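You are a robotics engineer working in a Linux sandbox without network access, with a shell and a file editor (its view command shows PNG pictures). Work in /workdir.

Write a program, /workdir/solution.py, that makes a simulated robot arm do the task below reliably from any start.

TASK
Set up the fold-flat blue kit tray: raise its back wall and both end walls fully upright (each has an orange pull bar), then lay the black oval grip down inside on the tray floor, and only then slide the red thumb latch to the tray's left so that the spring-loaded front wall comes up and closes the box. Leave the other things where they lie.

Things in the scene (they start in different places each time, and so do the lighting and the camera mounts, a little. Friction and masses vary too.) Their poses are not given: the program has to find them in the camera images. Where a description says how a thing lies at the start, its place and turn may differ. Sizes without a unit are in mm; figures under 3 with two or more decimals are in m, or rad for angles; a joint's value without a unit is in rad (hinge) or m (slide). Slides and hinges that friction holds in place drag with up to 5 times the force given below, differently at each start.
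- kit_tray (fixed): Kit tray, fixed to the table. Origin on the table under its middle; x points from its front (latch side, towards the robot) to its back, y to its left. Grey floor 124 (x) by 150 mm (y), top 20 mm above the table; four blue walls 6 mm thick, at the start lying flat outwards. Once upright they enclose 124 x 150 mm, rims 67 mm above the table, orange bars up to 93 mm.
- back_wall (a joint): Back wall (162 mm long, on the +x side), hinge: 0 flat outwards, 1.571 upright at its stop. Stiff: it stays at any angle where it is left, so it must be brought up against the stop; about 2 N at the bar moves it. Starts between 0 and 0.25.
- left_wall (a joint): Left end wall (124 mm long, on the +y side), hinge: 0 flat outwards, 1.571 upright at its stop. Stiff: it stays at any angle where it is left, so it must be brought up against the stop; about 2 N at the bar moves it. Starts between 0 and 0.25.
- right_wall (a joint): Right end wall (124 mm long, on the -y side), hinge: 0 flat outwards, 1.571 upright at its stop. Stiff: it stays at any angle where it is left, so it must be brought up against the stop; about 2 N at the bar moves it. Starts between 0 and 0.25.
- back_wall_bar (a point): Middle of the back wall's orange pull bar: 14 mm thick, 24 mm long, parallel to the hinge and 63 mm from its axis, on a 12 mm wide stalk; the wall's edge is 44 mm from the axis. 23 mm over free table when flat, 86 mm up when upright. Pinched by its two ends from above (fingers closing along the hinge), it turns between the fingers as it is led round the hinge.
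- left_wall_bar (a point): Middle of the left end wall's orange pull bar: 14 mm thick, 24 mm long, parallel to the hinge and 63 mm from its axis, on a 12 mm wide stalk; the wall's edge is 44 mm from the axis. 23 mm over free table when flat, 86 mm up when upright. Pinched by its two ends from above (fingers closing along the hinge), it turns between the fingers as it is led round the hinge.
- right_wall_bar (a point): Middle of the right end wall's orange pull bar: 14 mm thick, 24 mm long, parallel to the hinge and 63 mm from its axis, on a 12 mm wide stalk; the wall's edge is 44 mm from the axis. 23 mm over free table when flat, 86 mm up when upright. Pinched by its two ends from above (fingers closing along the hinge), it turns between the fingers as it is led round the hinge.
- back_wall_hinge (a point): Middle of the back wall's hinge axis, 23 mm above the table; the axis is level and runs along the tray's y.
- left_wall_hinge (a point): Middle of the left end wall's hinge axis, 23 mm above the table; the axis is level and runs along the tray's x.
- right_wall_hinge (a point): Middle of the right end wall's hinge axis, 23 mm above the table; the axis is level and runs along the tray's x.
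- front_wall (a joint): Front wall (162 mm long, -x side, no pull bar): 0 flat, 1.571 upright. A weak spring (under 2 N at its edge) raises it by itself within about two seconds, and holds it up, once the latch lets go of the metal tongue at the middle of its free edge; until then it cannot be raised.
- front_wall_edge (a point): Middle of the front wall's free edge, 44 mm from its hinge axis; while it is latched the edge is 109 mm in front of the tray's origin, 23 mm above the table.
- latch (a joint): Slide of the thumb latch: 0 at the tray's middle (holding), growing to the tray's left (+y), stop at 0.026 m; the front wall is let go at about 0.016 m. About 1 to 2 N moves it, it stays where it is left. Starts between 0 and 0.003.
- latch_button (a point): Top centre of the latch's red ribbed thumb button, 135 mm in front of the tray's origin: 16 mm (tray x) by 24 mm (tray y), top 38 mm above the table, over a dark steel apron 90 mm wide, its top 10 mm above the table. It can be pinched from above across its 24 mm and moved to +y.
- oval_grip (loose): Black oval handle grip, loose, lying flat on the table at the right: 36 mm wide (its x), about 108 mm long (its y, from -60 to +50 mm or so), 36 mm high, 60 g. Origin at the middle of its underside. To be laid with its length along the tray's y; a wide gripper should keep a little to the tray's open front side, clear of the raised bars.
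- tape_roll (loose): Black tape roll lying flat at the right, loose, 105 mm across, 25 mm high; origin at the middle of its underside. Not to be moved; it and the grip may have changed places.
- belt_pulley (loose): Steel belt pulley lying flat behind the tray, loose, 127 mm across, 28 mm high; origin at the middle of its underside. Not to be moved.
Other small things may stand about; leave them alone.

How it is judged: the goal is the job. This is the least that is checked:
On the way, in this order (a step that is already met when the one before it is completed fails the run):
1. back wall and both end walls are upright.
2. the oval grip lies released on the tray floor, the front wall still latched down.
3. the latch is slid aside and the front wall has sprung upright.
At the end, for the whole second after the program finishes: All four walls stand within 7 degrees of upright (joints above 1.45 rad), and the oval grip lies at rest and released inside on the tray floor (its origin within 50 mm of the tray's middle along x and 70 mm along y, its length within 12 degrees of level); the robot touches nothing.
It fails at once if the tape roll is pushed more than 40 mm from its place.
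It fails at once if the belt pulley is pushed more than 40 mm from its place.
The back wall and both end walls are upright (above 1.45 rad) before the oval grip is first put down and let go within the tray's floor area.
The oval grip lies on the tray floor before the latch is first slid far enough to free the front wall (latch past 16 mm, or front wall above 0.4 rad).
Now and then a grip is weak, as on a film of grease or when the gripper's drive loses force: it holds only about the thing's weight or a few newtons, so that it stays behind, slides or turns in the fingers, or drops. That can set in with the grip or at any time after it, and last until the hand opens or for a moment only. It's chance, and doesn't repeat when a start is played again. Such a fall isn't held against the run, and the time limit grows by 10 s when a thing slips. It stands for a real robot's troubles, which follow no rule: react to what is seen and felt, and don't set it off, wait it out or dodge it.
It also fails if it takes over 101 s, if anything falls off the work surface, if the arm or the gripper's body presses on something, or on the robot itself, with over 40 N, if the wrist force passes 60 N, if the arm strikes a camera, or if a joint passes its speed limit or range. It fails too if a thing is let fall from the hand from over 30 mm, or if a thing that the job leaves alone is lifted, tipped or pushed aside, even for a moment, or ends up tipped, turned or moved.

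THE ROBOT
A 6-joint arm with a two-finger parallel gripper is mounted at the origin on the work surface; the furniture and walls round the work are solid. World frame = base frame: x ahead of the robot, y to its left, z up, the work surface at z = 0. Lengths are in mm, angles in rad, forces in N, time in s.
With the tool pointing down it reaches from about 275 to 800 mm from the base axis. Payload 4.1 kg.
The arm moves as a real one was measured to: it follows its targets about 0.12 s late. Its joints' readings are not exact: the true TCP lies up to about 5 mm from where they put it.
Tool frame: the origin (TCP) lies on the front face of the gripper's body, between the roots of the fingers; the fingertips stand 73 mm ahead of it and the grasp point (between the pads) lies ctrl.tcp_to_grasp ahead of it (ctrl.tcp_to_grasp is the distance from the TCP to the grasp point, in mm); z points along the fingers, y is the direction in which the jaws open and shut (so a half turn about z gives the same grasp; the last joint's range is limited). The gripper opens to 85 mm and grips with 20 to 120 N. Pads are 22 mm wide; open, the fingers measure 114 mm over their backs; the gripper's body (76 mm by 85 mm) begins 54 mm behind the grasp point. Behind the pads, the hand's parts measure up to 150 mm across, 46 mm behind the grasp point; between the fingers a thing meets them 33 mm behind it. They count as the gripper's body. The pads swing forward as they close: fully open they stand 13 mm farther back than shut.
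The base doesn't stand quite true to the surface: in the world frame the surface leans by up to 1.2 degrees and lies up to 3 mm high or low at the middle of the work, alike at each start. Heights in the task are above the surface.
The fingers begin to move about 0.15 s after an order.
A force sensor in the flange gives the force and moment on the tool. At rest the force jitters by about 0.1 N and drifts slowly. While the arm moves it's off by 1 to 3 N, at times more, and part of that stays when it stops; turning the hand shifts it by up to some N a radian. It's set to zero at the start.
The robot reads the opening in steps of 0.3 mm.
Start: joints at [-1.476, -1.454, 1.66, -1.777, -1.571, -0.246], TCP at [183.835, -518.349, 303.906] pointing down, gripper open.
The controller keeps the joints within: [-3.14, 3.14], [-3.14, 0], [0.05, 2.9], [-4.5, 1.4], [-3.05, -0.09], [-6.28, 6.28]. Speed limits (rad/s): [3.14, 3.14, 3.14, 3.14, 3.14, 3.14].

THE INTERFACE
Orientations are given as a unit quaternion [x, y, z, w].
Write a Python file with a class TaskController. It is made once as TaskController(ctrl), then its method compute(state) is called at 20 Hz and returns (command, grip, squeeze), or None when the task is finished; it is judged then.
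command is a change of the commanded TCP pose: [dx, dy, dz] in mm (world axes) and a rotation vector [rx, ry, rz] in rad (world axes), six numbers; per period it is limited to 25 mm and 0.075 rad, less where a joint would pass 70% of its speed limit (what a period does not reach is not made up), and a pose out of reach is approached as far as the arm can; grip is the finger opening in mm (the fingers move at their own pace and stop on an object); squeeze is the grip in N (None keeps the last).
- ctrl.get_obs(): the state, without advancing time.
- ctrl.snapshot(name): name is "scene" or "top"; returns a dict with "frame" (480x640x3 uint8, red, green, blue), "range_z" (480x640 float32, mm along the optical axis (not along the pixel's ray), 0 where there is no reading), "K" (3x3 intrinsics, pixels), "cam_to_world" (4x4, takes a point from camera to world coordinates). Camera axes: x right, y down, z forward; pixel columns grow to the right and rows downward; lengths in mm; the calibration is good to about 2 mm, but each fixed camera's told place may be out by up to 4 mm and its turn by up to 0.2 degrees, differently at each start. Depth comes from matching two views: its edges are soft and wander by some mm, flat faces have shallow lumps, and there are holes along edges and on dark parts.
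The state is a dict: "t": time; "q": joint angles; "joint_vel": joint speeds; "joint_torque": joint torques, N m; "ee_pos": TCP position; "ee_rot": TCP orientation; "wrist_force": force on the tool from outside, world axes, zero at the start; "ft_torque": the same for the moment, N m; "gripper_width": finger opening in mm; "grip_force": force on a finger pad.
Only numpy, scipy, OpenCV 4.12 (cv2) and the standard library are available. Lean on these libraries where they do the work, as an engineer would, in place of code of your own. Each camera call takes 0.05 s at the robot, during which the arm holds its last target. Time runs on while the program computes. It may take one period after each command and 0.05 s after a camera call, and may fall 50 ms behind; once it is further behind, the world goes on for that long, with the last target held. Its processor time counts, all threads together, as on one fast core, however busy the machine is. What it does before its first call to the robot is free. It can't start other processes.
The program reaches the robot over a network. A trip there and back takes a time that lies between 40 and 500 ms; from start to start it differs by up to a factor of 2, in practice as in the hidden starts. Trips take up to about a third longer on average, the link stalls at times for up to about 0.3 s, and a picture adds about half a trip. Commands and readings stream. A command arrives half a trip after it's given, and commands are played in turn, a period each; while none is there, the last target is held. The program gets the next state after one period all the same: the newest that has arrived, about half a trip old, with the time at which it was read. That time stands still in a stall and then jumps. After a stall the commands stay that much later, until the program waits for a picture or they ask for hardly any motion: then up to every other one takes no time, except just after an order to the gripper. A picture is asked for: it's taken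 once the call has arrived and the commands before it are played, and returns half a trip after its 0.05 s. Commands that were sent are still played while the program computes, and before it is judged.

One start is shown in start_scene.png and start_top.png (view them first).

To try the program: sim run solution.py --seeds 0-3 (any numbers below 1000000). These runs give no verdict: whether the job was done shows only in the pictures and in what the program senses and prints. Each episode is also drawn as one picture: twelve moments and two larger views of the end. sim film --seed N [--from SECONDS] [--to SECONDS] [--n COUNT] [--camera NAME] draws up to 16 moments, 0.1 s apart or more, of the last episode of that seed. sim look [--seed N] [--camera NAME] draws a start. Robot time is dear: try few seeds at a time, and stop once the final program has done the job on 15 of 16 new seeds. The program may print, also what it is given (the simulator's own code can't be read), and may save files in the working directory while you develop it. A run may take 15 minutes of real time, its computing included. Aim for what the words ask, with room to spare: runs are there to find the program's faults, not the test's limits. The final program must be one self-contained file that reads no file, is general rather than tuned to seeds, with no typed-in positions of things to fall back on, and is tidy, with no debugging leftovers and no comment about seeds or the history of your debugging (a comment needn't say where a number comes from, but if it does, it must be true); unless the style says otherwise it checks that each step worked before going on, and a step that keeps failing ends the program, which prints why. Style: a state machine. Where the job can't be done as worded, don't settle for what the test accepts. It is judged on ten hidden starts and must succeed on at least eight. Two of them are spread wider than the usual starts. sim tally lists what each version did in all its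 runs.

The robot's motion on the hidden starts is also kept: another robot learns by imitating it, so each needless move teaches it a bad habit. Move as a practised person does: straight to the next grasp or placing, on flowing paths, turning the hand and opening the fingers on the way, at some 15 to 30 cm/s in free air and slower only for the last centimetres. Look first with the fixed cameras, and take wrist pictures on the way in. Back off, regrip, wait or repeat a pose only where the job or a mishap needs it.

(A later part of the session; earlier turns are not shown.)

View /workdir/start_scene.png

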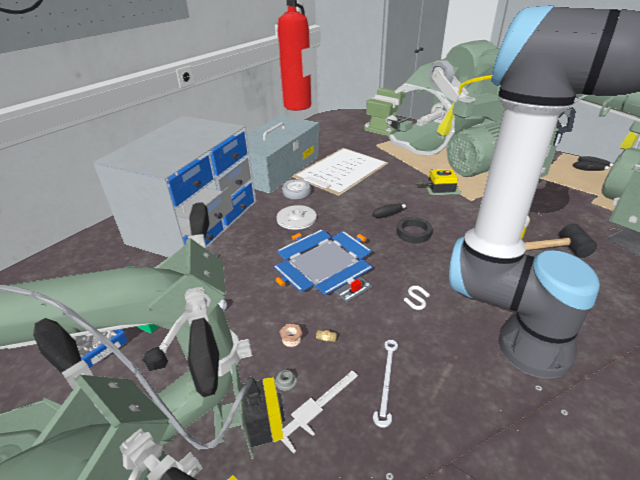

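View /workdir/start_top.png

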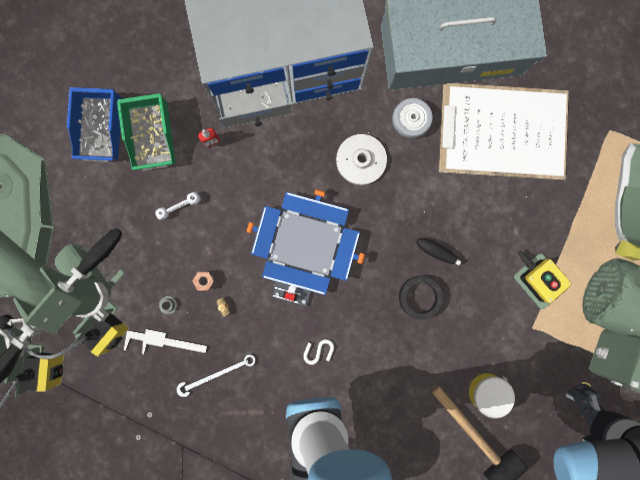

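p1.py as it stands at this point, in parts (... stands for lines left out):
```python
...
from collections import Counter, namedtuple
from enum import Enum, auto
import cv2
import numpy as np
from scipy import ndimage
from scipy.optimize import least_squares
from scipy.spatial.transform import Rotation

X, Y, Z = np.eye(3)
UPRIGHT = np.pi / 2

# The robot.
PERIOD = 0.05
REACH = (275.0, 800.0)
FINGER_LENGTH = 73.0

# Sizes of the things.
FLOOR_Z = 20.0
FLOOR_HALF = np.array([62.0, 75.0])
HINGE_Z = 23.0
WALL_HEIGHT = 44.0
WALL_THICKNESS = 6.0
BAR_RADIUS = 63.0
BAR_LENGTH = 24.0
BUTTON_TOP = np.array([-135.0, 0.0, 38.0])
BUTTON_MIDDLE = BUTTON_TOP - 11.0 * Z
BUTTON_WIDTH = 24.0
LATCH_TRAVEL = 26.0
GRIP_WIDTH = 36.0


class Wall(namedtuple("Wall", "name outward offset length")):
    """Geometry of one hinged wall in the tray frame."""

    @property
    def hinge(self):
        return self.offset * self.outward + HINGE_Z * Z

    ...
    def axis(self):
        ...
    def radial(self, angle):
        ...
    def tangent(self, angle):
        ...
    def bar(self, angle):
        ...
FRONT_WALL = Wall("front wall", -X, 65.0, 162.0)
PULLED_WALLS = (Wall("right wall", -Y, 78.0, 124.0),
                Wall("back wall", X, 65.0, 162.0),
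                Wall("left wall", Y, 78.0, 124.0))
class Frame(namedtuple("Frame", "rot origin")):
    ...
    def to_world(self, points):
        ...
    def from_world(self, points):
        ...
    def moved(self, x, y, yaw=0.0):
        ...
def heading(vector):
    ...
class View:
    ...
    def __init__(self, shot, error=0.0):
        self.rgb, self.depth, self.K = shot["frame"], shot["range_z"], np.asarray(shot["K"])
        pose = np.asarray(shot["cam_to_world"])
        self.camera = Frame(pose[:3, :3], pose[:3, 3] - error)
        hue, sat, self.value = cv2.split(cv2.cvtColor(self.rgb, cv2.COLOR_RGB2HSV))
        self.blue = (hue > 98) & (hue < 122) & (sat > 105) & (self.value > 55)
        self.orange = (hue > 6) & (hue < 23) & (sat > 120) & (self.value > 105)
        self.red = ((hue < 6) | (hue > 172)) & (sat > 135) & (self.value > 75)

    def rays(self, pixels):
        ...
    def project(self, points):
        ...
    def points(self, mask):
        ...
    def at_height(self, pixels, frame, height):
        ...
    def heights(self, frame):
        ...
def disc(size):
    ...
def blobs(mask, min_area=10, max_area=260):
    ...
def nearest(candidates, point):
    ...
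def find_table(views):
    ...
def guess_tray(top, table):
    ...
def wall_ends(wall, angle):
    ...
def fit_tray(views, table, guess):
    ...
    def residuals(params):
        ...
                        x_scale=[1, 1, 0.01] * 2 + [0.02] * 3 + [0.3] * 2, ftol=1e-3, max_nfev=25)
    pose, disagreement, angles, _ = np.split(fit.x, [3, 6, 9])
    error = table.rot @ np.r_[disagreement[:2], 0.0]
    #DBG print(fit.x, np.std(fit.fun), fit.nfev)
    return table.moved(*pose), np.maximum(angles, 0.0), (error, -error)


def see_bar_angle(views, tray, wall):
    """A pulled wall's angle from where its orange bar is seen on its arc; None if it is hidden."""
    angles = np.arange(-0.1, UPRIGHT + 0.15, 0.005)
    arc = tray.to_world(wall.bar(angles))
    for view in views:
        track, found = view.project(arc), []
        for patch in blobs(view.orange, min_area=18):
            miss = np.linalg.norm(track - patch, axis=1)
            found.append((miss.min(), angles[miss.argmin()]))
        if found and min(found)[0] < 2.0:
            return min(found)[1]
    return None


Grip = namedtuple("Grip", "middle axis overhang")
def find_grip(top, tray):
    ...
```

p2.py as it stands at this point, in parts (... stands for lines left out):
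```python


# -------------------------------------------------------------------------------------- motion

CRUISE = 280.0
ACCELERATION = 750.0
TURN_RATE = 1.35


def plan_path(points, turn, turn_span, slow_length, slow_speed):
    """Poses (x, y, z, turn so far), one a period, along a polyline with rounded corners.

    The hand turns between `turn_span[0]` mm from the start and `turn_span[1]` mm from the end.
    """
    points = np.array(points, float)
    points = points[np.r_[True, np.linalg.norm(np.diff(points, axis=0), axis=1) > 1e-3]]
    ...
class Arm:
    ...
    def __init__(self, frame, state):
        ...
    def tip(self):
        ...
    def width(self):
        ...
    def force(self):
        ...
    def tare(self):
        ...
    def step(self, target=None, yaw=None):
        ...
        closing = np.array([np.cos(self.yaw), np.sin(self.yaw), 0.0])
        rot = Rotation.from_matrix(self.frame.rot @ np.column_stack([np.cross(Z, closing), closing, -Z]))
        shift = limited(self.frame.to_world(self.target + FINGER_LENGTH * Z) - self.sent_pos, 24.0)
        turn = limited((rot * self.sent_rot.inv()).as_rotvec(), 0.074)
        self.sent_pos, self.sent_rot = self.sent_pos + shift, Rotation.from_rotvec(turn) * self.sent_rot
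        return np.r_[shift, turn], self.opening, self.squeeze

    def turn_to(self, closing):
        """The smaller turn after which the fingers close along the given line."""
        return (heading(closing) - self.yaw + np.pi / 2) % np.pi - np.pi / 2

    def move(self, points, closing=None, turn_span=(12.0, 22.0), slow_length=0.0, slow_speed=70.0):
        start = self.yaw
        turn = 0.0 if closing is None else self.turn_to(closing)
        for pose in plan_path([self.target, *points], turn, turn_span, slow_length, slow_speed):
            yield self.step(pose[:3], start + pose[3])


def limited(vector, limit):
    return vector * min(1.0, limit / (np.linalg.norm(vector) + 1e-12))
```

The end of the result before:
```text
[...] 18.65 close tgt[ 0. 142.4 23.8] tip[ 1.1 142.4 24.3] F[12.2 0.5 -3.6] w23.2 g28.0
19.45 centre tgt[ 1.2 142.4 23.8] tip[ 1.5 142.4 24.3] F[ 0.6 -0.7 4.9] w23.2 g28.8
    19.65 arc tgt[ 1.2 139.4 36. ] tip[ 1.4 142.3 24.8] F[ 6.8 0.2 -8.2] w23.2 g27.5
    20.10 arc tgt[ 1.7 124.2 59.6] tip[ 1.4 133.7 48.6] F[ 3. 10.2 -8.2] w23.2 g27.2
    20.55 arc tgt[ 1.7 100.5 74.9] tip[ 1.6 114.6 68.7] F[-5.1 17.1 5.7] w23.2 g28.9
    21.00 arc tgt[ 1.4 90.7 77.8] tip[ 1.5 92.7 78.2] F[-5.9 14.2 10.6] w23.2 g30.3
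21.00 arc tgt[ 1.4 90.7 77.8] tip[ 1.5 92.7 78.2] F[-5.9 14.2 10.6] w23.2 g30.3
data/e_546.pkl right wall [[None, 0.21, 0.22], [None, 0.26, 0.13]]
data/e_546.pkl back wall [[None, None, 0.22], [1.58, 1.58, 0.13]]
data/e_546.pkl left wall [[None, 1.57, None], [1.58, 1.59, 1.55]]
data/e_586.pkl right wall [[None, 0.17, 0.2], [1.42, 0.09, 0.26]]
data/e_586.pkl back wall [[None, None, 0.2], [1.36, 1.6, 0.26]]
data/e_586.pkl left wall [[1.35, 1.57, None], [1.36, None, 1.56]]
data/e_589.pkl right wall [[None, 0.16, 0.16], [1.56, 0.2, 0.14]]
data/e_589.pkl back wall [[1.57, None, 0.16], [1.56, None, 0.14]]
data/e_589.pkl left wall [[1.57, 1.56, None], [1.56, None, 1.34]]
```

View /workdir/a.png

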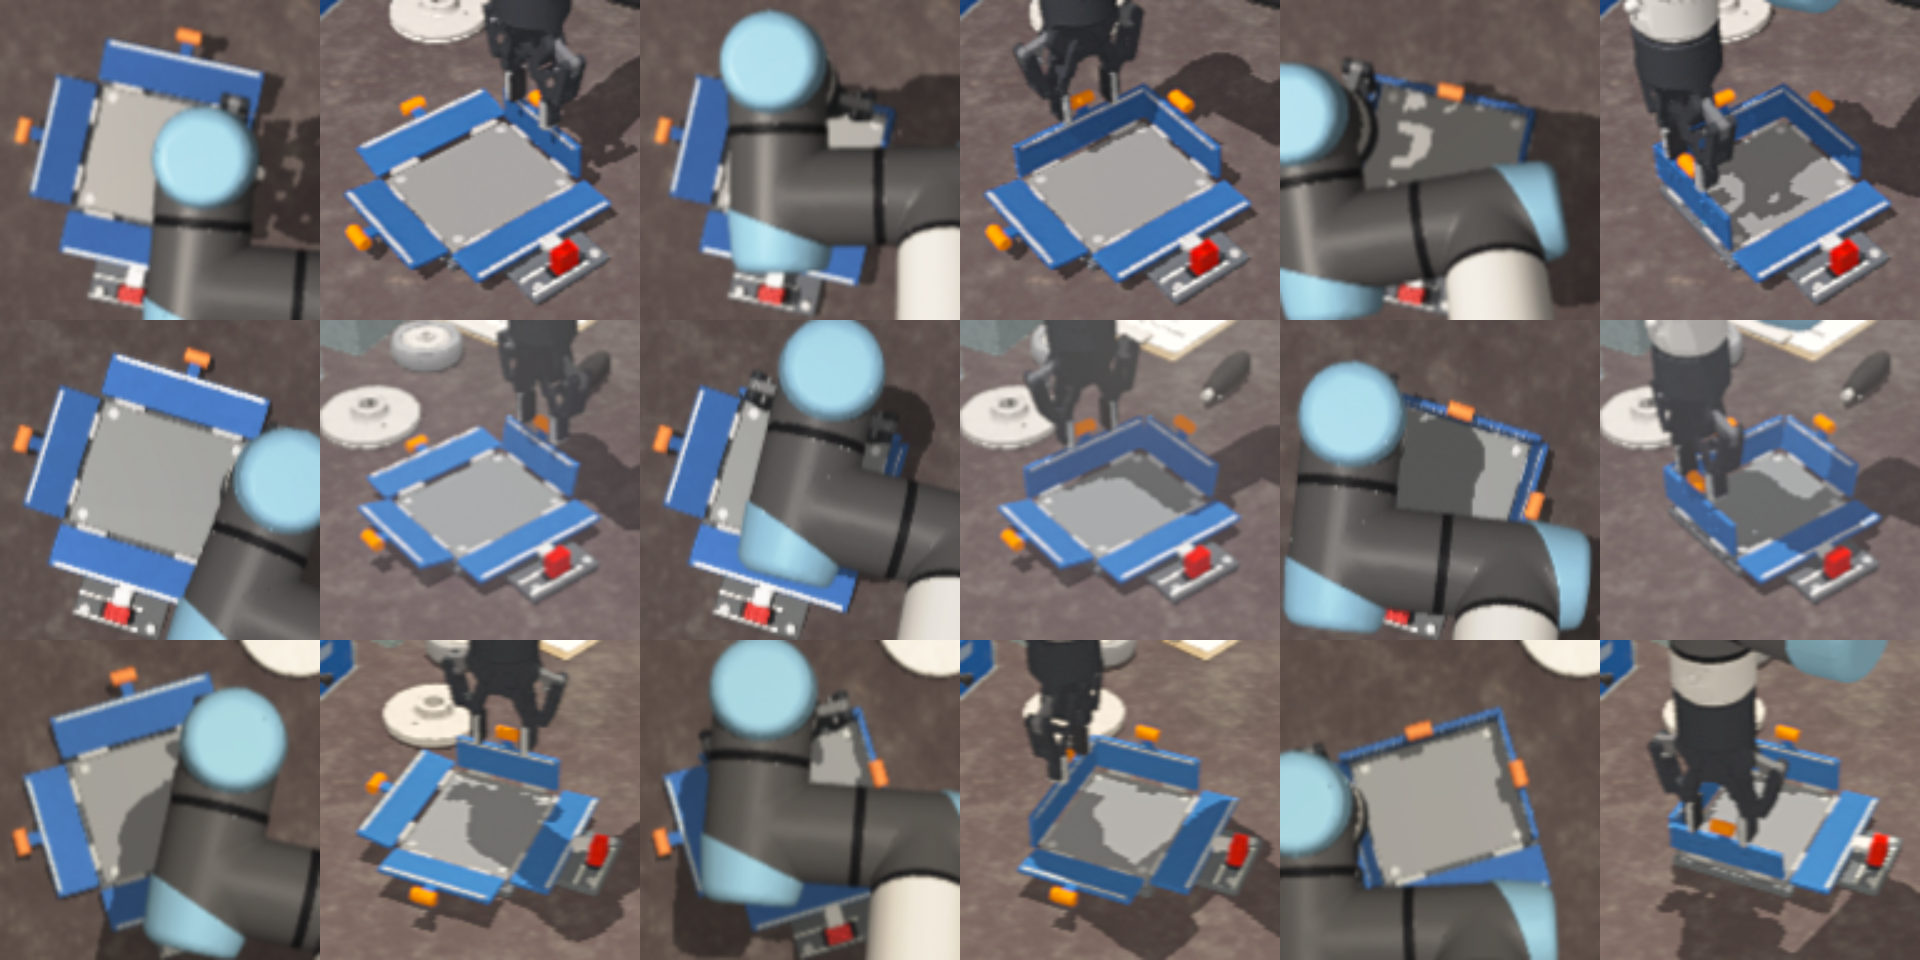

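```bash
cd /workdir; python3 - <<'E'
s=open('p1.py').read()
s=s[:s.index('def see_bar_angle')]+'''def see_bar_angle(view, tray, wall):
    """A pulled wall's angle from where its orange bar is seen on its arc; None if it is hidden."""
    angles = np.arange(-0.1, UPRIGHT + 0.15, 0.005)
    track = view.project(tray.to_world(wall.bar(angles)))
    miss = np.linalg.norm(track[:, None] - blobs(view.orange, min_area=18), axis=2).min(axis=1, initial=np.inf)
    return max(angles[miss.argmin()], 0.0) if miss.min() < 1.5 else None


def see_front_angle(scene, tray):
    """The front wall's angle from the depth of its blue face; None if it is hidden."""
    points = tray.from_world(scene.points(scene.blue)) - FRONT_WALL.hinge
    radius = np.hypot(points[:, 0], points[:, 2])
    points = points[(abs(points[:, 1]) < 60) & (radius > 22) & (radius < WALL_HEIGHT + 4)]
    return np.median(np.arctan2(points[:, 2], -points[:, 0])) if len(points) > 15 else None


def see_latch(view, tray):
    """How far the latch is slid, from its red button; None if it is hidden."""
    for point in view.at_height(blobs(view.red, 25, 500), tray, BUTTON_MIDDLE[2]):
        if abs(point[0] - BUTTON_MIDDLE[0]) < 7 and -6 < point[1] < LATCH_TRAVEL + 6:
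            return np.clip(point[1], 0.0, LATCH_TRAVEL)
    return None


class Grip(namedtuple("Grip", "middle axis")):
    """The oval grip in the tray frame: the centre of its black body, and the way to its steel stub."""

    @property
    def on_tray_floor(self):
        ends = self.middle + np.outer([-45.0, 57.0], self.axis)
        return np.all(abs(ends[:, :2]) < FLOOR_HALF) and self.middle[2] < FLOOR_Z + GRIP_WIDTH / 2 + 11


def find_grip(top, tray):
    """The dark, raised oval of the right size that lies in the tray or to its right; None if there is none."""
    height = top.heights(tray)
    on_table = abs(height) < 12
    height -= np.median(height[on_table][::16])
    table_value = np.median(top.value[on_table][::16])
    deck = np.array([[x, y, FLOOR_Z] for x, y in ((68, 81), (68, -81), (-112, -81), (-112, 81))])
    support = np.zeros_like(height)
    cv2.fillConvexPoly(support, np.rint(top.project(tray.to_world(deck))).astype(np.int32), FLOOR_Z)
    raised = (height > support + 9) & (height < 125) & ~top.blue
    dark = cv2.morphologyEx((raised & (top.value < 0.85 * table_value)).astype(np.uint8), cv2.MORPH_CLOSE, disc(3))
    # Opening removes the tape roll's thin ring, even where it touches the grip.
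    count, labels, stats, _ = cv2.connectedComponentsWithStats(cv2.morphologyEx(dark, cv2.MORPH_OPEN, disc(9)))
    best, best_cost = None, 3.2
    for label in range(1, count):
        if not 200 < stats[label, cv2.CC_STAT_AREA] < 1000:
            continue
        core = labels == label
        crest = np.percentile(height[core], 90)
        edge_value = 0.6 * np.median(top.value[core]) + 0.4 * table_value
        body = (cv2.dilate(core.astype(np.uint8), disc(7)) > 0) & (top.value < edge_value) & raised
        points = top.at_height(np.argwhere(body)[:, ::-1], tray, crest - GRIP_WIDTH / 2)
        middle = points.mean(axis=0)
        spread, axes = np.linalg.eigh(np.cov(points[:, :2].T))
        width, length = 4 * np.sqrt(spread)
        over_tray = np.all(abs(middle[:2]) < FLOOR_HALF + 70)
        lift = 0.0 if over_tray else crest - GRIP_WIDTH
        cost = np.linalg.norm([(length - GRIP_LENGTH) / 12, (width - GRIP_WIDTH) / 5, lift / 10])
        #DBG print('  cand', middle, length, width, crest, cost, edge_value, table_value)
        in_reach = np.linalg.norm(tray.to_world(middle)) < REACH[1] + 60
        if cost < best_cost and in_reach and middle[1] < 250:
            best, best_cost = Grip(middle, np.r_[axes[:, 1], 0.0]), cost
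    if best is None:
        return None
    # The body is blunter at the end without the stub, and the stub shines.
    beyond = np.outer(np.linspace(54, 64, 6), best.axis)
    pixels = top.project(tray.to_world(best.middle + np.array([beyond, -beyond])))
    shine = ndimage.map_coordinates(cv2.dilate(top.value, disc(3)), [pixels[..., 1], pixels[..., 0]], order=1)
    return Grip(best.middle, best.axis if shine[0].mean() > shine[1].mean() else -best.axis)
'''
s=s.replace("    # The body is blunter at the end without the stub, and the stub shines.\n","    # The stub shows as a bright spot beyond one end of the body.\n")
s=s.replace("GRIP_WIDTH = 36.0\n","GRIP_WIDTH = 36.0\nGRIP_LENGTH = 108.0\nGRIP_STUB = 12.0\n")
s=s.replace("FINGER_LENGTH = 73.0\n","""FINGER_LENGTH = 73.0
ARM_STIFFNESS = 10.0  # N/mm, sideways
FINGER_STIFFNESS = 30.0  # N/mm, sideways
CRUISE = 280.0
ACCELERATION = 750.0
TURN_RATE = 1.35
""")
open('p1.py','w').write(s)

s=open('p2.py').read()
s=s.replace("CRUISE = 280.0\nACCELERATION = 750.0\nTURN_RATE = 1.35\n\n\n","def limited(vector, limit):\n    return vector * min(1.0, limit / (np.linalg.norm(vector) + 1e-12))\n\n\n")
s=s[:s.index('    def turn_to')]+'''    def hold(self, seconds):
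        for _ in range(round(seconds / PERIOD)):
            yield self.step()

    def turn_to(self, closing):
        """A short turn after which the fingers close along the given line, without winding up the wrist."""
        turns = (heading(closing) - self.yaw) % np.pi - np.array([0.0, np.pi])
        wound = abs(self.state["q"][5] - turns)
        return turns[np.argmin(abs(turns) + 0.05 * wound + 10.0 * (wound > 4.6))]

    def move(self, points, closing=None, turn_span=(12.0, 22.0), slow_length=0.0, abort=None):
        """Flow through the points. Returns False if the hand meets something or `abort()` says so."""
        start = self.yaw
        turn = 0.0 if closing is None else self.turn_to(closing)
        for pose in plan_path([self.target, *points], turn, turn_span, slow_length, 70.0):
            sinking = pose[2] < self.target[2] - 0.1
            if sinking and self.force[2] > 20.0:
                yield self.step(self.tip + 2.0 * Z)
                return False
            if abort is not None and abort():
                return False
            yield self.step(pose[:3], start + pose[3])
        return True

    def hop(self, goal, leave_z, arrive_z, closing, **options):
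        """Rise to `leave_z`, cross to above the goal at `arrive_z` and come straight down, in one curve."""
        rise = [np.r_[self.target[:2], leave_z]] if self.target[2] < leave_z - 8 else []
        return (yield from self.move([*rise, np.r_[goal[:2], arrive_z], goal], closing, **options))

    def pinch(self, size, squeeze, gently=False):
        """Close on a thing `size` across, giving way if it is off centre. Returns whether it is held.

        Closing gently leaves time to give way before the second finger lands.
        """
        closing = np.array([np.cos(self.yaw), np.sin(self.yaw), 0.0])
        centre, self.squeeze = self.target @ closing, squeeze
        last_width, last_change = self.width, self.state["t"]
        if self.opening > 0:
            self.tare()
        for _ in range(60):
            self.opening = self.opening - 1.6 if gently and self.opening > size else 0.0
            push = self.force @ closing
            if abs(push) > 4.5:
                gap = max(self.width - size, 0.0) / 2
                centre = self.tip @ closing + np.sign(push) * gap + push / FINGER_STIFFNESS
            yield self.step(self.target + closing * np.clip(centre - self.target @ closing, -2.5, 2.5))
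            if abs(self.width - last_width) > 0.7:
                last_width, last_change = self.width, self.state["t"]
            elif self.opening == 0 and self.width < size + 4 and self.state["t"] > last_change + 0.09:
                break
        return abs(self.width - size) < 0.2 * size

    def release(self, opening):
        """Open, and wait until the fingers have begun to part."""
        self.opening, parted = opening, min(self.width + 1.5, opening - 1.5)
        for _ in range(30):
            if self.width > parted:
                break
            yield self.step()
'''
open('p2.py','w').write(s)
E
cat > p3.py <<'E'


# ------------------------------------------------------------------------------- state machine

BAR_OPENING, GRIP_OPENING, BUTTON_OPENING = 46.0, 58.0, 42.0
LIGHT_SQUEEZE, CARRY_SQUEEZE = 20.0, 45.0
OVER_BARS = 130.0  # fingertip height for crossing the raised walls
CARRY_Z = 145.0
GRIP_TIP_Z = 10.0  # fingertip height over the grip's underside
LAY_X = -15.0  # towards the open front, so that the hand clears the back bar
SEEN_UPRIGHT = 1.49
MAX_MISHAPS = 4


class State(Enum):
    SURVEY = auto()
    TAKE_BAR = auto()
    SWING_WALL = auto()
    TAKE_GRIP = auto()
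    LAY_GRIP = auto()
    RETURN_GRIP = auto()
    TAKE_BUTTON = auto()
    SLIDE_LATCH = auto()
    CHECK_CLOSED = auto()
    REASSESS = auto()
    DONE = auto()
    FAILED = auto()


class TaskController:
    """Each state is the generator method of that name: it yields commands and returns the next state."""

    def __init__(self, ctrl):
        self.ctrl = ctrl
        self.arm = self.tray = self.grip = self.wall = self.taken_from = None
        self.camera_error = {"top": 0.0, "scene": 0.0}
        self.angles = {}  # by wall name; None while unknown
        self.latch = None
        self.shift = np.zeros(3)  # where the fingers feel the tray, relative to where it was seen
        self.felt_axes = set()
        self.mishaps = Counter()
        self.detour = False  # the hand is off its usual route and must keep above the bars
        self.commands = self.run()

    def compute(self, state):
        if self.arm is not None:
            self.arm.state = state
        return next(self.commands, None)

    def run(self):
        state = State.SURVEY
        while state not in (State.DONE, State.FAILED):
            #DBG self.tag = state.name; print('%.1f' % self.ctrl.get_obs()['t'], state.name, self.shift.round(1), {k: v and round(float(v), 2) for k, v in self.angles.items()})
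            state = yield from getattr(self, state.name.lower())()

    def give_up(self, why):
        print(f"Stopped: {why}.")
        return State.FAILED

    def retry(self, step, why, then=State.REASSESS):
        self.mishaps[step] += 1
        if self.mishaps[step] > MAX_MISHAPS:
            return self.give_up(f"{step} keeps failing: {why}")
        print(f"Trying again, {step}: {why}.")
        self.detour = True
        return then

    def look(self, camera):
        return View(self.ctrl.snapshot(camera), self.camera_error[camera])

    def note_walls(self, view, from_above=False):
        """Update the angles of the walls whose bars are in view."""
        for wall in PULLED_WALLS:
            angle = see_bar_angle(view, self.tray, wall)
            if angle is not None:
                # From above a low wall can be told to be low, but not how low.
                self.angles[wall.name] = None if from_above and angle < 0.7 else angle

    def low_walls(self):
        return [wall for wall in PULLED_WALLS if (self.angles[wall.name] or 0.0) < SEEN_UPRIGHT]

    def survey(self):
        for _ in range(3):
            views = self.look("top"), self.look("scene")
            table = find_table(views)
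            guess = guess_tray(views[0], table)
            if guess is not None:
                break
        else:
            return self.give_up("the tray is not in view")
        self.tray, angles, errors = fit_tray(views, table, guess)
        self.camera_error = dict(zip(("top", "scene"), errors))
        self.angles = {wall.name: angle for wall, angle in zip(PULLED_WALLS, angles)}
        top = View(views[0].shot, errors[0])
        self.grip, self.latch = find_grip(top, self.tray), see_latch(top, self.tray) or 0.0
        self.arm = Arm(self.tray, self.ctrl.get_obs())
        self.arm.opening = BAR_OPENING
        yield self.arm.step()
        return State.TAKE_BAR

    def take_bar(self):
        arm = self.arm
        wall = self.wall = self.low_walls()[0]
        # The bar is taken near the pads' inner lower corner, which keeps them clear of the wall's edge.
        goal = wall.bar(self.angles[wall.name]) + self.shift + 3.0 * wall.outward - 7.0 * Z
        heights = (OVER_BARS, OVER_BARS) if self.detour else (115.0, goal[2] + 55.0)
        arm.opening, self.detour = BAR_OPENING, False
        if not (yield from arm.hop(goal, *heights, wall.axis, slow_length=15.0)):
            return self.retry(wall.name, "the hand met something on its way to the bar")
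        unfelt = np.argmax(abs(wall.axis)) not in self.felt_axes
        if not (yield from arm.pinch(BAR_LENGTH, LIGHT_SQUEEZE, gently=unfelt)):
            return self.retry(wall.name, "the fingers missed the bar")
        return State.SWING_WALL

    def swing_wall(self):
        """Lead the bar round the hinge, giving way across the arc, until the stop is felt."""
        arm, wall = self.arm, self.wall
        start, self.angles[wall.name] = self.angles[wall.name], None
        offset = arm.target - wall.bar(start)
        sweep = UPRIGHT + 0.03 - start
        count = int(np.ceil((0.35 + 0.6 * sweep) / PERIOD))
        swing = start + sweep * (1 - np.cos(np.linspace(0, 0.93 * np.pi, count + 1)[1:])) / 1.976
        angle, drags, places, at_stop = start, [], [], False
        for tick in range(count + 40):
            spoke = arm.tip - offset - wall.hinge
            reached = np.arctan2(spoke[2], spoke @ wall.outward)
            resistance = -arm.force @ wall.tangent(reached)
            if max(start + 0.1, 0.9) < reached < UPRIGHT - 0.04:
                drags.append(resistance)
                places.append(arm.tip)
            drag = np.median(drags) if drags else 14.0
            at_stop = reached > UPRIGHT - 0.04 and resistance > drag + 7.0
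            slipped = abs(arm.width - BAR_LENGTH) > 4.0
            if at_stop or slipped or reached > UPRIGHT + 0.16 or resistance > 35.0:
                break
            if tick < count:
                angle = swing[tick]
            else:  # creep, never so far ahead of the hand that it would press hard on the stop
                lead = (drag + 22.0) / ARM_STIFFNESS / BAR_RADIUS
                angle = np.clip(reached + lead, angle, angle + 0.009)
            radial = wall.radial(reached)
            offset += radial * np.clip(0.012 * arm.force @ radial, -0.4, 0.4)
            offset += wall.axis * 0.12 * ((arm.tip - arm.target) @ wall.axis)
            yield arm.step(wall.bar(angle) + offset)
        #DBG print('   swing', at_stop, slipped, round(reached, 3), round(drag, 1), tick - count, offset.round(1))
        arm.target = arm.tip if at_stop else arm.target
        yield from arm.release(BAR_OPENING)
        if slipped or not at_stop:
            return self.retry(wall.name, "the bar slipped out" if slipped else "the stop was not felt")
        if places:
            axis = np.argmax(abs(wall.axis))
            self.shift[axis] = np.median(places, axis=0)[axis]
            self.felt_axes.add(axis)
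        self.angles[wall.name] = UPRIGHT
        if self.low_walls():
            return State.TAKE_BAR
        return State.REASSESS if self.grip is None else State.TAKE_GRIP

    def take_grip(self):
        arm, grip = self.arm, self.grip
        underside = grip.middle[2] - GRIP_WIDTH / 2
        self.taken_from = np.r_[grip.middle[:2], GRIP_TIP_Z + (underside if underside > 9 else 0.0)] + self.shift
        arm.opening, self.detour = GRIP_OPENING, False
        if not (yield from arm.hop(self.taken_from, OVER_BARS, OVER_BARS - 15.0, np.cross(Z, grip.axis),
                                   turn_span=(20.0, 40.0), slow_length=18.0)):
            return self.retry("oval grip", "the hand met something on its way to it")
        arm.tare()
        arm.opening, arm.squeeze = 0.0, CARRY_SQUEEZE
        yield arm.step()
        self.note_walls(self.look("scene"))  # while the fingers close
        if self.low_walls():
            return self.retry(self.low_walls()[0].name, "it is seen not to be upright")
        if not (yield from arm.pinch(GRIP_WIDTH, CARRY_SQUEEZE)):
            return self.retry("oval grip", "the fingers missed it")
        return State.LAY_GRIP

    def lay_grip(self):
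        arm = self.arm
        stub_side = Rotation.from_rotvec(arm.turn_to(X) * Z).apply(self.grip.axis)
        goal = np.array([LAY_X, 0.0, FLOOR_Z + GRIP_TIP_Z + 1.0]) - GRIP_STUB / 2 * stub_side + self.shift
        self.grip = None
        yield from arm.hop(goal, CARRY_Z - 15.0, CARRY_Z, X, turn_span=(40.0, 90.0), slow_length=22.0,
                           abort=self.hand_empty)
        if self.hand_empty():
            return self.retry("oval grip", "it slipped from the fingers")
        if arm.target[2] > goal[2] + 18.0:
            return self.retry("oval grip", "it caught on the way into the tray", State.RETURN_GRIP)
        yield from arm.hold(0.1)
        yield from arm.release(GRIP_WIDTH + 14.0)
        return State.TAKE_BUTTON

    def hand_empty(self):
        return self.arm.width < 9.0

    def return_grip(self):
        """Put a badly held grip back where it lay, to be taken afresh."""
        yield from self.arm.hop(self.taken_from + 2.0 * Z, CARRY_Z + 20.0, CARRY_Z, self.taken_along,
                                turn_span=(60.0, 60.0), slow_length=60.0, abort=self.hand_empty)
        return State.REASSESS

    def take_button(self):
        arm = self.arm
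        # The pads keep to the button's front, out of the way of the wall's tongue.
        goal = BUTTON_TOP + self.shift + np.array([-4.0, self.latch, -11.0])
        height = OVER_BARS if self.detour else 95.0
        if not (yield from arm.hop(goal, height, height - 10.0, Y, turn_span=(32.0, 16.0), slow_length=14.0)):
            return self.retry("latch", "the hand met something on its way to the button")
        arm.tare()
        arm.opening, arm.squeeze = 0.0, LIGHT_SQUEEZE
        yield arm.step()
        top = self.look("top")  # while the fingers close
        self.note_walls(top, from_above=True)
        if self.low_walls():
            return self.retry(self.low_walls()[0].name, "it is seen not to be upright")
        grip = find_grip(top, self.tray) or self.grip
        #DBG print('   in tray', grip)
        if grip is None or not grip.on_tray_floor:
            return self.retry("oval grip", "it is not seen lying on the tray floor")
        if not (yield from arm.pinch(BUTTON_WIDTH, LIGHT_SQUEEZE)):
            return self.retry("latch", "the fingers missed the button")
        return State.SLIDE_LATCH

    def slide_latch(self):
        arm = self.arm
        end = arm.target + Y * (LATCH_TRAVEL - 1.0 + self.shift[1] - arm.target[1])
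        yield from arm.move([end], slow_length=LATCH_TRAVEL, abort=lambda: arm.force[1] < -30.0)
        yield from arm.hold(0.1)
        yield from arm.release(BUTTON_OPENING)
        yield from arm.move([arm.target + 45.0 * Z, arm.target + 100.0 * Z - 30.0 * X])
        return State.CHECK_CLOSED

    def check_closed(self):
        """Watch the front wall until two pictures running show it upright."""
        sightings, deadline = 0, self.arm.state["t"] + 3.0
        while sightings < 2:
            yield from self.arm.hold(0.15)
            scene = self.look("scene")
            angle = see_front_angle(scene, self.tray)
            #DBG print('   front', angle, see_latch(scene, self.tray))
            sightings = sightings + 1 if angle is not None and angle > 1.35 else 0
            if not sightings and self.arm.state["t"] > deadline:
                return self.retry("latch", "the front wall has not come up")
        top = self.look("top")
        self.note_walls(scene)
        self.note_walls(top, from_above=True)
        if self.low_walls():
            return self.retry(self.low_walls()[0].name, "it is seen not to be upright")
        grip = find_grip(top, self.tray)
        if grip is None or not grip.on_tray_floor:
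            return self.give_up("the box is closed, but the grip is not seen on its floor")
        walls = ", ".join(f"{name} {value:.2f}" for name, value in self.angles.items())
        print(f"Done: {walls}, front wall {angle:.2f} rad; grip at ({grip.middle[0]:.0f}, {grip.middle[1]:.0f}) mm.")
        return State.DONE

    def reassess(self):
        """After a mishap: let go, lift the hand, look, and carry on with the first thing that is undone."""
        arm = self.arm
        yield from arm.release(max(BAR_OPENING, arm.opening, min(arm.width + 12.0, GRIP_OPENING)))
        yield from arm.move([np.r_[arm.target[:2], max(arm.target[2], OVER_BARS)]])
        state = yield from self.first_undone()
        if state is None:  # the arm may be hiding it: draw back towards the base
            distance = np.linalg.norm(self.tray.origin)
            back = self.tray.from_world(self.tray.origin * max(REACH[0] + 40.0, distance - 230.0) / distance)
            yield from arm.move([np.r_[back[:2], CARRY_Z + 20.0]])
            state = yield from self.first_undone()
        return state or self.give_up("a bar, the grip or the latch cannot be found in the pictures")

    def first_undone(self):
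        """The state to go on with according to fresh pictures, or None if they do not show enough."""
        yield from self.arm.hold(0.1)
        top, scene = self.look("top"), self.look("scene")
        self.note_walls(top, from_above=True)
        self.note_walls(scene)
        if self.low_walls():
            return None if None in self.angles.values() else State.TAKE_BAR
        self.grip = find_grip(top, self.tray)
        for _ in range(12):  # a dropped grip may still be rolling
            if self.grip is None:
                return None
            yield from self.arm.hold(0.1)
            before, self.grip = self.grip, find_grip(self.look("top"), self.tray)
            if self.grip is not None and np.linalg.norm((self.grip.middle - before.middle)[:2]) < 2.0:
                break
        else:
            return None
        if not self.grip.on_tray_floor:
            return State.TAKE_GRIP
        for view in (top, scene):
            self.latch = see_latch(view, self.tray)
            if self.latch is not None:
                return State.TAKE_BUTTON
        return None
E
python3 - <<'E'
s=open('/workdir/p3.py').read()
s=s.replace("self.wall = self.taken_from = None","self.wall = None\n        self.taken_from = self.taken_along = None  # fingertip point and closing line of the last pick")
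s=s.replace("        arm.opening, self.detour = GRIP_OPENING, False\n","        self.taken_along = np.cross(Z, grip.axis)\n        arm.opening, self.detour = GRIP_OPENING, False\n").replace("15.0, np.cross(Z, grip.axis),","15.0, self.taken_along,")
open('/workdir/p3.py','w').write(s)
s=open('/workdir/p1.py').read()
s=s.replace('''        self.rgb, self.depth, self.K = shot["frame"], shot''','''        self.shot, self.depth, self.K = shot, shot''').replace("cvtColor(self.rgb",'cvtColor(shot["frame"]')
open('/workdir/p1.py','w').write(s)
E
cat > dbg.py <<'E'

import pickle
np.set_printoptions(suppress=True,precision=2)
Base=TaskController
class TaskController(Base):
    def __init__(s,c): super().__init__(c); s.log=[]; s.shots=[]; s.tag=''
    def look(s,cam):
        v=super().look(cam); s.shots.append((s.tag,cam,v.shot)); return v
    def compute(s,st):
        r=super().compute(st); a=s.arm
        if a: s.log.append('%.2f %s tgt%s tip%s F%s %.0f o%.1f w%.1f g%.1f q%.1f'%(st['t'],s.tag,a.target.round(1),a.tip.round(1),a.force.round(1),np.linalg.norm(a.force),a.opening,a.width,st['grip_force'],st['q'][5]))
        if r is None:
            n='data/r_%d_%d'%tuple(s.tray.origin[:2]); open(n+'.txt','w').write('\n'.join(s.log)); pickle.dump((s.shots,tuple(s.tray),s.camera_error),open(n+'.pkl','wb')); print(n)
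        return s.meddle(r,st) if r is not None else r
    def meddle(s,r,st): return r
E
cat > mk.sh <<'E'
cat p1.py p2.py p3.py | grep -v '#DBG' > solution.py
cat p1.py p2.py p3.py dbg.py | sed 's/#DBG //' > x.py
E
sh mk.sh; sim run x.py --seeds 0-3
```

```text
seed 0: ran (27.68 s)
  peaks (forces smoothed over 0.04 s; joint_speed as a share of its limit): {'wrist_N': 24.87, 'joint_speed': 0.43}
  printed:
    0.0 SURVEY [0. 0. 0.] {}
    [49.08  4.37 -0.29  4.47  0.16 -0.    0.23  0.1   0.26  0.01  0.37] 0.1005701194557259 10
      cand [ 129.6  -274.86   16.85] 109.2737785398514 36.32972558428477 34.847446 0.16999999506859848 69.0 90.0
      cand [-231.57  629.82   29.75] 100.29514270327401 31.147614985624443 47.74807 1.65355759638125 79.8 90.0
      cand [-411.71 -596.43   38.39] 82.32579326011525 48.58459549590731 56.39084 3.8820457375659894 52.8 90.0
    0.3 TAKE_BAR [0. 0. 0.] {'right wall': 0.23, 'back wall': 0.1, 'left wall': 0.26}
    4.0 SWING_WALL [0. 0. 0.] {'right wall': 0.23, 'back wall': 0.1, 'left wall': 0.26}
       swing True False 1.629 11.5 14 [ 3.2 -3.  -6.3]
    6.1 TAKE_BAR [3.1 0.  0. ] {'right wall': 1.57, 'back wall': 0.1, 'left wall': 0.26}
    9.0 SWING_WALL [3.1 0.  0. ] {'right wall': 1.57, 'back wall': 0.1, 'left wall': 0.26}
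       swing True False 1.613 5.8 12 [ 6.3 -1.1 -6.9]
    11.2 TAKE_BAR [ 3.1 -1.1  0. ] {'right wall': 1.57, 'back wall': 1.57, 'left wall': 0.26}
    13.6 SWING_WALL [ 3.1 -1.1  0. ] {'right wall': 1.57, 'back wall': 1.57, 'left wall': 0.26}
       swing True False 1.623 7.8 14 [ 3.4  2.2 -6.2]
    15.8 TAKE_GRIP [ 3.4 -1.1  0. ] {'right wall': 1.57, 'back wall': 1.57, 'left wall': 1.57}
    18.8 LAY_GRIP [ 3.4 -1.1  0. ] {'right wall': 1.58, 'back wall': 1.57, 'left wall': 1.57}
    21.5 TAKE_BUTTON [ 3.4 -1.1  0. ] {'right wall': 1.58, 'back wall': 1.57, 'left wall': 1.57}
      cand [-230.82  629.68   30.07] 98.41693896039567 30.65553061662307 48.06518 1.7988784523708994 80.8 91.0
      cand [-15.23  -5.43  35.99] 112.35294051491682 33.22440280169128 53.989845 0.6631301218056341 69.4 91.0
      cand [-508.39 -123.7    74.06] 80.26138802968798 46.97068733884287 92.057976 6.448447553737065 63.4 91.0
      cand [-411.39 -592.52   40.39] 86.51245261981386 52.61120058567188 58.39109 4.3883072723393735 62.8 91.0
       in tray Grip(middle=array([-15.23,  -5.43,  35.99]), axis=array([-0.03,  1.  ,  0.  ]))
    24.0 SLIDE_LATCH [ 3.4 -1.1  0. ] {'right wall': 1.57, 'back wall': 1.57, 'left wall': 1.57}
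    25.6 CHECK_CLOSED [ 3.4 -1.1  0. ] {'right wall': 1.57, 'back wall': 1.57, 'left wall': 1.57}
       front 1.696664175756602 26.0
       front 1.7068877422701199 26.0
      cand [-15.08  -5.51  36.67] 112.9123118259249 32.695718037834126 54.66542 0.7773713548429458 70.0 91.0
      cand [-231.23  630.13   29.53] 95.65749303955131 29.32947694969159 47.529922 2.0413538127980213 80.8 91.0
      cand [-517.07 -115.61   68.83] 66.58175712774761 41.78332577076092 86.82976 6.25200047022402 64.0 91.0
      cand [-412.25 -593.11   40.48] 86.38307659012938 49.643740972219796 58.47937 3.9679171254978094 62.8 91.0
    Done: right wall 1.57, back wall 1.57, left wall 1.57, front wall 1.71 rad; grip at (-15, -6) mm.
    data/r_586_4
seed 1: ran (29.83 s)
  peaks (forces smoothed over 0.04 s; joint_speed as a share of its limit): {'wrist_N': 27.08, 'joint_speed': 0.47}
  printed:
    0.0 SURVEY [0. 0. 0.] {}
    [51.58 61.63  0.27 -1.53  0.66 -0.    0.1   0.2   0.14  0.02  0.3 ] 0.07578163036762421 10
      cand [ 215.33 -618.54   93.35] 63.40866403458201 34.84444286746533 111.35156 8.404774651808761 77.6 92.0
      cand [121.28 603.94  32.15] 100.1695125514576 31.126900585111418 50.15208 1.8380715839928747 79.4 92.0
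      cand [-165.05 -322.34   15.57] 108.2946650171615 36.5801715033326 33.569775 0.2704198184202325 69.2 92.0
      cand [-380.31 -606.8    98.86] 57.34892331756746 44.70757590037536 116.855995 9.28579518974407 76.4 92.0
      cand [-483.73 -611.63   99.05] 128.31599102659166 65.2775807924183 117.045105 10.140828529838858 74.0 92.0
    0.4 TAKE_BAR [0. 0. 0.] {'right wall': 0.1, 'back wall': 0.2, 'left wall': 0.14}
    4.5 SWING_WALL [0. 0. 0.] {'right wall': 0.1, 'back wall': 0.2, 'left wall': 0.14}
       swing True False 1.635 5.8 17 [ 0.8 -3.6 -5.8]
    6.9 TAKE_BAR [0.7 0.  0. ] {'right wall': 1.57, 'back wall': 0.2, 'left wall': 0.14}
    9.8 SWING_WALL [0.7 0.  0. ] {'right wall': 1.57, 'back wall': 0.2, 'left wall': 0.14}
       swing True False 1.645 7.7 20 [ 4.3 -6.4 -5.6]
    12.3 TAKE_BAR [ 0.7 -6.4  0. ] {'right wall': 1.57, 'back wall': 1.57, 'left wall': 0.14}
    14.8 SWING_WALL [ 0.7 -6.4  0. ] {'right wall': 1.57, 'back wall': 1.57, 'left wall': 0.14}
       swing True False 1.642 11.9 20 [ 1.3 -2.9 -5.3]
    17.3 TAKE_GRIP [ 1.4 -6.4  0. ] {'right wall': 1.57, 'back wall': 1.57, 'left wall': 1.57}
    20.5 LAY_GRIP [ 1.4 -6.4  0. ] {'right wall': 1.56, 'back wall': 1.57, 'left wall': 1.58}
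    23.4 TAKE_BUTTON [ 1.4 -6.4  0. ] {'right wall': 1.56, 'back wall': 1.57, 'left wall': 1.58}
      cand [ 216.44 -617.39   92.22] 58.15493439092488 36.47105703674984 110.21584 8.50543774659456 77.19999999999999 91.0
      cand [-15.27  -6.33  37.37] 110.87566944817978 34.771120424420545 55.373447 0.3432676923512133 68.19999999999999 91.0
      cand [123.07 604.61  29.13] 96.53766435221196 30.853998306130695 47.127163 1.791588048352742 79.0 91.0
      cand [-379.89 -605.9   100.16] 57.959978636906236 43.706451238817515 118.15635 9.341367879095401 75.4 91.0
      cand [-512.04  106.89   79.57] 79.83153472330696 52.55718488351194 97.56625 7.374266430101617 64.6 91.0
       in tray Grip(middle=array([-15.27,  -6.33,  37.37]), axis=array([0.02, 1.  , 0.  ]))
    25.9 SLIDE_LATCH [ 1.4 -6.4  0. ] {'right wall': 1.57, 'back wall': 1.56, 'left wall': 1.57}
    27.5 CHECK_CLOSED [ 1.4 -6.4  0. ] {'right wall': 1.57, 'back wall': 1.56, 'left wall': 1.57}
       front 1.6110043893506045 26.0
       front 1.572031432137435 26.0
      cand [ 215.54 -618.77   93.96] 64.46619926059309 35.04918274031406 111.96137 8.420125556453943 77.19999999999999 91.0
      cand [-15.29  -7.46  39.09] 108.18649612812675 34.59970552165356 57.086086 0.2804897830887172 68.8 91.0
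      cand [123.3  604.14  30.81] 96.03915548271023 30.899447113517017 48.81373 1.917296674646348 79.0 91.0
      cand [-380.39 -606.18   97.78] 57.85724985017666 42.460325893182954 115.7806 9.098310962900864 75.4 91.0
      cand [-482.78 -611.35   99.43] 127.6543940602531 63.970853971827566 117.42951 10.01424004361532 73.6 91.0
      cand [-510.77  107.     83.46] 77.27031986198578 52.10282242410266 101.455826 7.731391870794833 62.8 91.0
    Done: right wall 1.57, back wall 1.56, left wall 1.57, front wall 1.57 rad; grip at (-15, -7) mm.
    data/r_589_61
seed 2: ran (29.0 s, 0.06 s of it while the program computed)
  peaks (forces smoothed over 0.04 s; joint_speed as a share of its limit): {'wrist_N': 25.66, 'joint_speed': 0.44}
  printed:
    0.0 SURVEY [0. 0. 0.] {}
    [  9.1  148.4   -0.24   3.9   -3.07  -0.     0.17   0.26   0.13   0.02
       0.36] 0.0857441583895105 11
      cand [ 555.27 -502.18   93.67] 71.51329823259553 37.1704310748904 111.66753 8.158157550829902 73.6 94.0
      cand [ 163.44 -364.12   15.11] 113.61083086941294 39.44522767531568 33.11003 0.8814328883611733 70.0 94.0
      cand [-118.61  515.84   30.21] 79.02160659077931 29.908216150881714 48.206806 2.9674960315666525 70.0 94.0
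      cand [-387.54 -694.37   38.52] 106.50638425212155 70.59956224196662 56.515976 7.218707173996882 55.0 94.0
    0.4 TAKE_BAR [0. 0. 0.] {'right wall': 0.17, 'back wall': 0.26, 'left wall': 0.13}
    4.3 SWING_WALL [0. 0. 0.] {'right wall': 0.17, 'back wall': 0.26, 'left wall': 0.13}
       swing True False 1.641 10.1 15 [ 3.  -3.2 -6. ]
    6.6 TAKE_BAR [3. 0. 0.] {'right wall': 1.57, 'back wall': 0.26, 'left wall': 0.13}
    9.5 SWING_WALL [3. 0. 0.] {'right wall': 1.57, 'back wall': 0.26, 'left wall': 0.13}
       swing True False 1.635 5.1 16 [ 6.5 -5.3 -5.5]
    11.7 TAKE_BAR [ 3.  -5.4  0. ] {'right wall': 1.57, 'back wall': 1.57, 'left wall': 0.13}
    14.1 SWING_WALL [ 3.  -5.4  0. ] {'right wall': 1.57, 'back wall': 1.57, 'left wall': 0.13}
       swing True False 1.629 7.3 14 [ 3.6 -2.  -5.9]
    16.3 TAKE_GRIP [ 3.6 -5.4  0. ] {'right wall': 1.57, 'back wall': 1.57, 'left wall': 1.57}
    19.7 LAY_GRIP [ 3.6 -5.4  0. ] {'right wall': 1.59, 'back wall': 1.57, 'left wall': 1.57}
    22.8 TAKE_BUTTON [ 3.6 -5.4  0. ] {'right wall': 1.59, 'back wall': 1.57, 'left wall': 1.57}
      cand [ 554.81 -505.64   93.13] 62.63679898124055 37.119528413631954 111.132256 8.413626371211585 73.6 94.0
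      cand [-44.8  533.57  23.14] 80.96817784622414 25.933463750244435 41.139732 3.064639442099233 70.0 94.0
      cand [-123.84  514.05   31.66] 91.43655106198436 30.719751898520904 49.656082 2.2102759865361263 70.0 94.0
      cand [-14.29   5.53  35.85] 112.27118041670401 34.81312490536661 53.848644 0.4278250526397977 70.6 94.0
      cand [-436.58 -305.39   90.  ] 96.91498840942086 40.11647648602497 107.99647 7.30520685502277 59.8 94.0
      cand [-386.38 -696.24   41.27] 106.74611851937766 68.88282884055957 59.271725 6.976952588034454 68.2 94.0
       in tray Grip(middle=array([-14.29,   5.53,  35.85]), axis=array([-0.04, -1.  , -0.  ]))
    25.3 SLIDE_LATCH [ 3.6 -5.4  0. ] {'right wall': 1.57, 'back wall': 1.57, 'left wall': 1.56}
    26.9 CHECK_CLOSED [ 3.6 -5.4  0. ] {'right wall': 1.57, 'back wall': 1.57, 'left wall': 1.56}
       front 1.7034470196201896 24.94088861768006
       front 1.736380891342518 25.028838135829915
      cand [ 552.17 -499.34   97.16] 68.08532554231013 34.94925967278599 115.158844 8.58889679381754 72.2 92.0
      cand [-44.81 532.47  25.49] 81.15349913797985 25.767400667307168 43.49241 3.123252615692418 68.0 92.0
      cand [-124.59  514.13   32.29] 94.25531943498437 30.320760437335476 50.29208 2.1551576421796175 68.6 92.0
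      cand [-14.16   6.    35.19] 113.27415309677286 34.008220629405166 53.18992 0.5931769271865407 69.2 92.0
      cand [ -32.68 -498.96    6.25] 80.34764946217312 32.41835186775604 24.246803 2.6841369566799314 77.0 92.0
      cand [-434.36 -295.26   82.89] 114.86983310335421 46.70220340769961 100.88879 6.856732003647723 59.0 92.0
      cand [-387.59 -695.04   39.29] 101.57344537815476 70.71900023002613 57.28779 7.282504279636129 66.80000000000001 92.0
    Done: right wall 1.57, back wall 1.57, left wall 1.56, front wall 1.74 rad; grip at (-14, 6) mm.
    data/r_546_148
seed 3: ran (29.9 s)
  peaks (forces smoothed over 0.04 s; joint_speed as a share of its limit): {'wrist_N': 26.89, 'joint_speed': 0.48}
  printed:
    0.0 SURVEY [0. 0. 0.] {}
    [ 36.9  142.68   0.05  -1.33  -1.78   0.     0.21   0.17   0.13   0.07
       0.14] 0.13402154919332057 8
      cand [ 362.2  -648.11   84.75] 61.92882227777791 36.04948099013952 102.75165 7.700511410525886 81.80000000000001 92.0
      cand [ 344.73 -458.93   92.26] 136.61479048516503 37.09601360434638 110.25667 7.802226079694032 83.0 92.0
      cand [ -12.49 -384.89   14.54] 112.98981682075011 37.81171174803204 32.54273 0.6509407834643197 69.80000000000001 92.0
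      cand [  1.16 528.9   32.11] 91.08351862773151 29.591875231971954 50.108418 2.3707193090409815 77.0 92.0
      cand [-227.84 -763.09   99.18] 57.77560158347303 38.75511688714177 117.17989 9.15000950630776 78.2 92.0
      cand [-326.81 -791.48   98.99] 128.3044043145509 66.52323080786186 116.99434 10.282534330548426 76.4 92.0
      cand [-593.38 -553.     38.54] 101.1656354992097 73.50038334019347 56.54002 7.797078894172916 65.0 92.0
    0.4 TAKE_BAR [0. 0. 0.] {'right wall': 0.21, 'back wall': 0.17, 'left wall': 0.13}
    4.5 SWING_WALL [0. 0. 0.] {'right wall': 0.21, 'back wall': 0.17, 'left wall': 0.13}
       swing True False 1.64 7.5 16 [ 0.3 -3.5 -5.4]
    6.8 TAKE_BAR [0.2 0.  0. ] {'right wall': 1.57, 'back wall': 0.17, 'left wall': 0.13}
    9.8 SWING_WALL [0.2 0.  0. ] {'right wall': 1.57, 'back wall': 0.17, 'left wall': 0.13}
       swing True False 1.648 9.6 20 [ 3.8 -0.1 -5.9]
    12.3 TAKE_BAR [ 0.2 -0.1  0. ] {'right wall': 1.57, 'back wall': 1.57, 'left wall': 0.13}
    14.8 SWING_WALL [ 0.2 -0.1  0. ] {'right wall': 1.57, 'back wall': 1.57, 'left wall': 0.13}
       swing True False 1.65 12.4 20 [ 1.   3.3 -5.5]
    17.3 TAKE_GRIP [ 1.1 -0.1  0. ] {'right wall': 1.57, 'back wall': 1.57, 'left wall': 1.57}
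    20.6 LAY_GRIP [ 1.1 -0.1  0. ] {'right wall': 1.56, 'back wall': 1.57, 'left wall': 1.58}
    23.6 TAKE_BUTTON [ 1.1 -0.1  0. ] {'right wall': 1.56, 'back wall': 1.57, 'left wall': 1.58}
      cand [ 360.98 -646.14   86.38] 59.10319058053619 37.69512105197925 104.37694 7.966959932457941 79.8 90.0
      cand [ 343.48 -453.89   94.99] 128.89427794313818 38.264530948689156 112.98828 7.906252083170062 81.0 90.0
      cand [  0.81 528.73  32.25] 95.5867143997056 30.04085358251893 50.249107 2.1262396059298885 75.0 90.0
      cand [-14.39  -5.05  35.06] 111.22764867275176 33.056872667178304 53.055965 0.6471670492026111 68.4 90.0
      cand [-227.88 -762.72   97.47] 57.312988048687885 37.74975583949132 115.47241 9.00680801511034 76.19999999999999 90.0
      cand [-325.91 -792.07   99.28] 127.2488970027932 67.04119262184156 117.28436 10.353103622857372 74.4 90.0
      cand [-592.96 -556.58   39.18] 98.29018917733417 70.1119050363898 57.184845 7.18940778888093 64.8 90.0
      cand [-552.4  -174.85   76.77] 59.37522253576143 29.704039661213866 94.77161 7.248848862810124 64.8 90.0
       in tray Grip(middle=array([-14.39,  -5.05,  35.06]), axis=array([-0.04,  1.  ,  0.  ]))
    26.0 SLIDE_LATCH [ 1.1 -0.1  0. ] {'right wall': 1.58, 'back wall': 1.56, 'left wall': 1.57}
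    27.7 CHECK_CLOSED [ 1.1 -0.1  0. ] {'right wall': 1.58, 'back wall': 1.56, 'left wall': 1.57}
       front 1.4595833052503604 25.561122477526965
       front 1.4441003343541965 25.561122477526965
      cand [ 364.09 -649.76   81.4 ] 62.045209814916376 34.54426219767073 99.39932 7.412495184308446 79.8 90.0
      cand [ 344.41 -465.9    90.59] 124.05008179227544 37.9711730517715 108.58666 7.391385395822202 81.0 90.0
      cand [ -1.88 531.45  30.02] 92.23735914162799 27.8211914058386 48.018776 2.4177776364200585 75.0 90.0
      cand [-13.93  -7.67  35.02] 105.85805312621217 33.00735329220517 53.016037 0.624578291506996 68.4 90.0
      cand [-228.23 -763.36   97.74] 56.574247099495246 38.78429433979093 115.73702 9.069473855311815 76.8 90.0
      cand [-326.74 -792.46   98.41] 126.25905750437566 66.99177989845741 116.409935 10.266081375322301 74.4 90.0
      cand [-538.12 -168.08   79.22] 85.96420673439953 36.97259904389919 97.21904 6.394341413400325 61.2 90.0
      cand [-594.34 -553.44   40.44] 101.23839556385056 69.66080274002347 58.443012 7.118733676446488 65.4 90.0
    Done: right wall 1.58, back wall 1.56, left wall 1.57, front wall 1.44 rad; grip at (-14, -8) mm.
    data/r_574_142
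seed 0 drawn, picture: /workdir/pics/film_15_0.png
seed 1 drawn, picture: /workdir/pics/film_15_1.png
seed 2 drawn, picture: /workdir/pics/film_15_2.png
seed 3 drawn, picture: /workdir/pics/film_15_3.png
4 run
```

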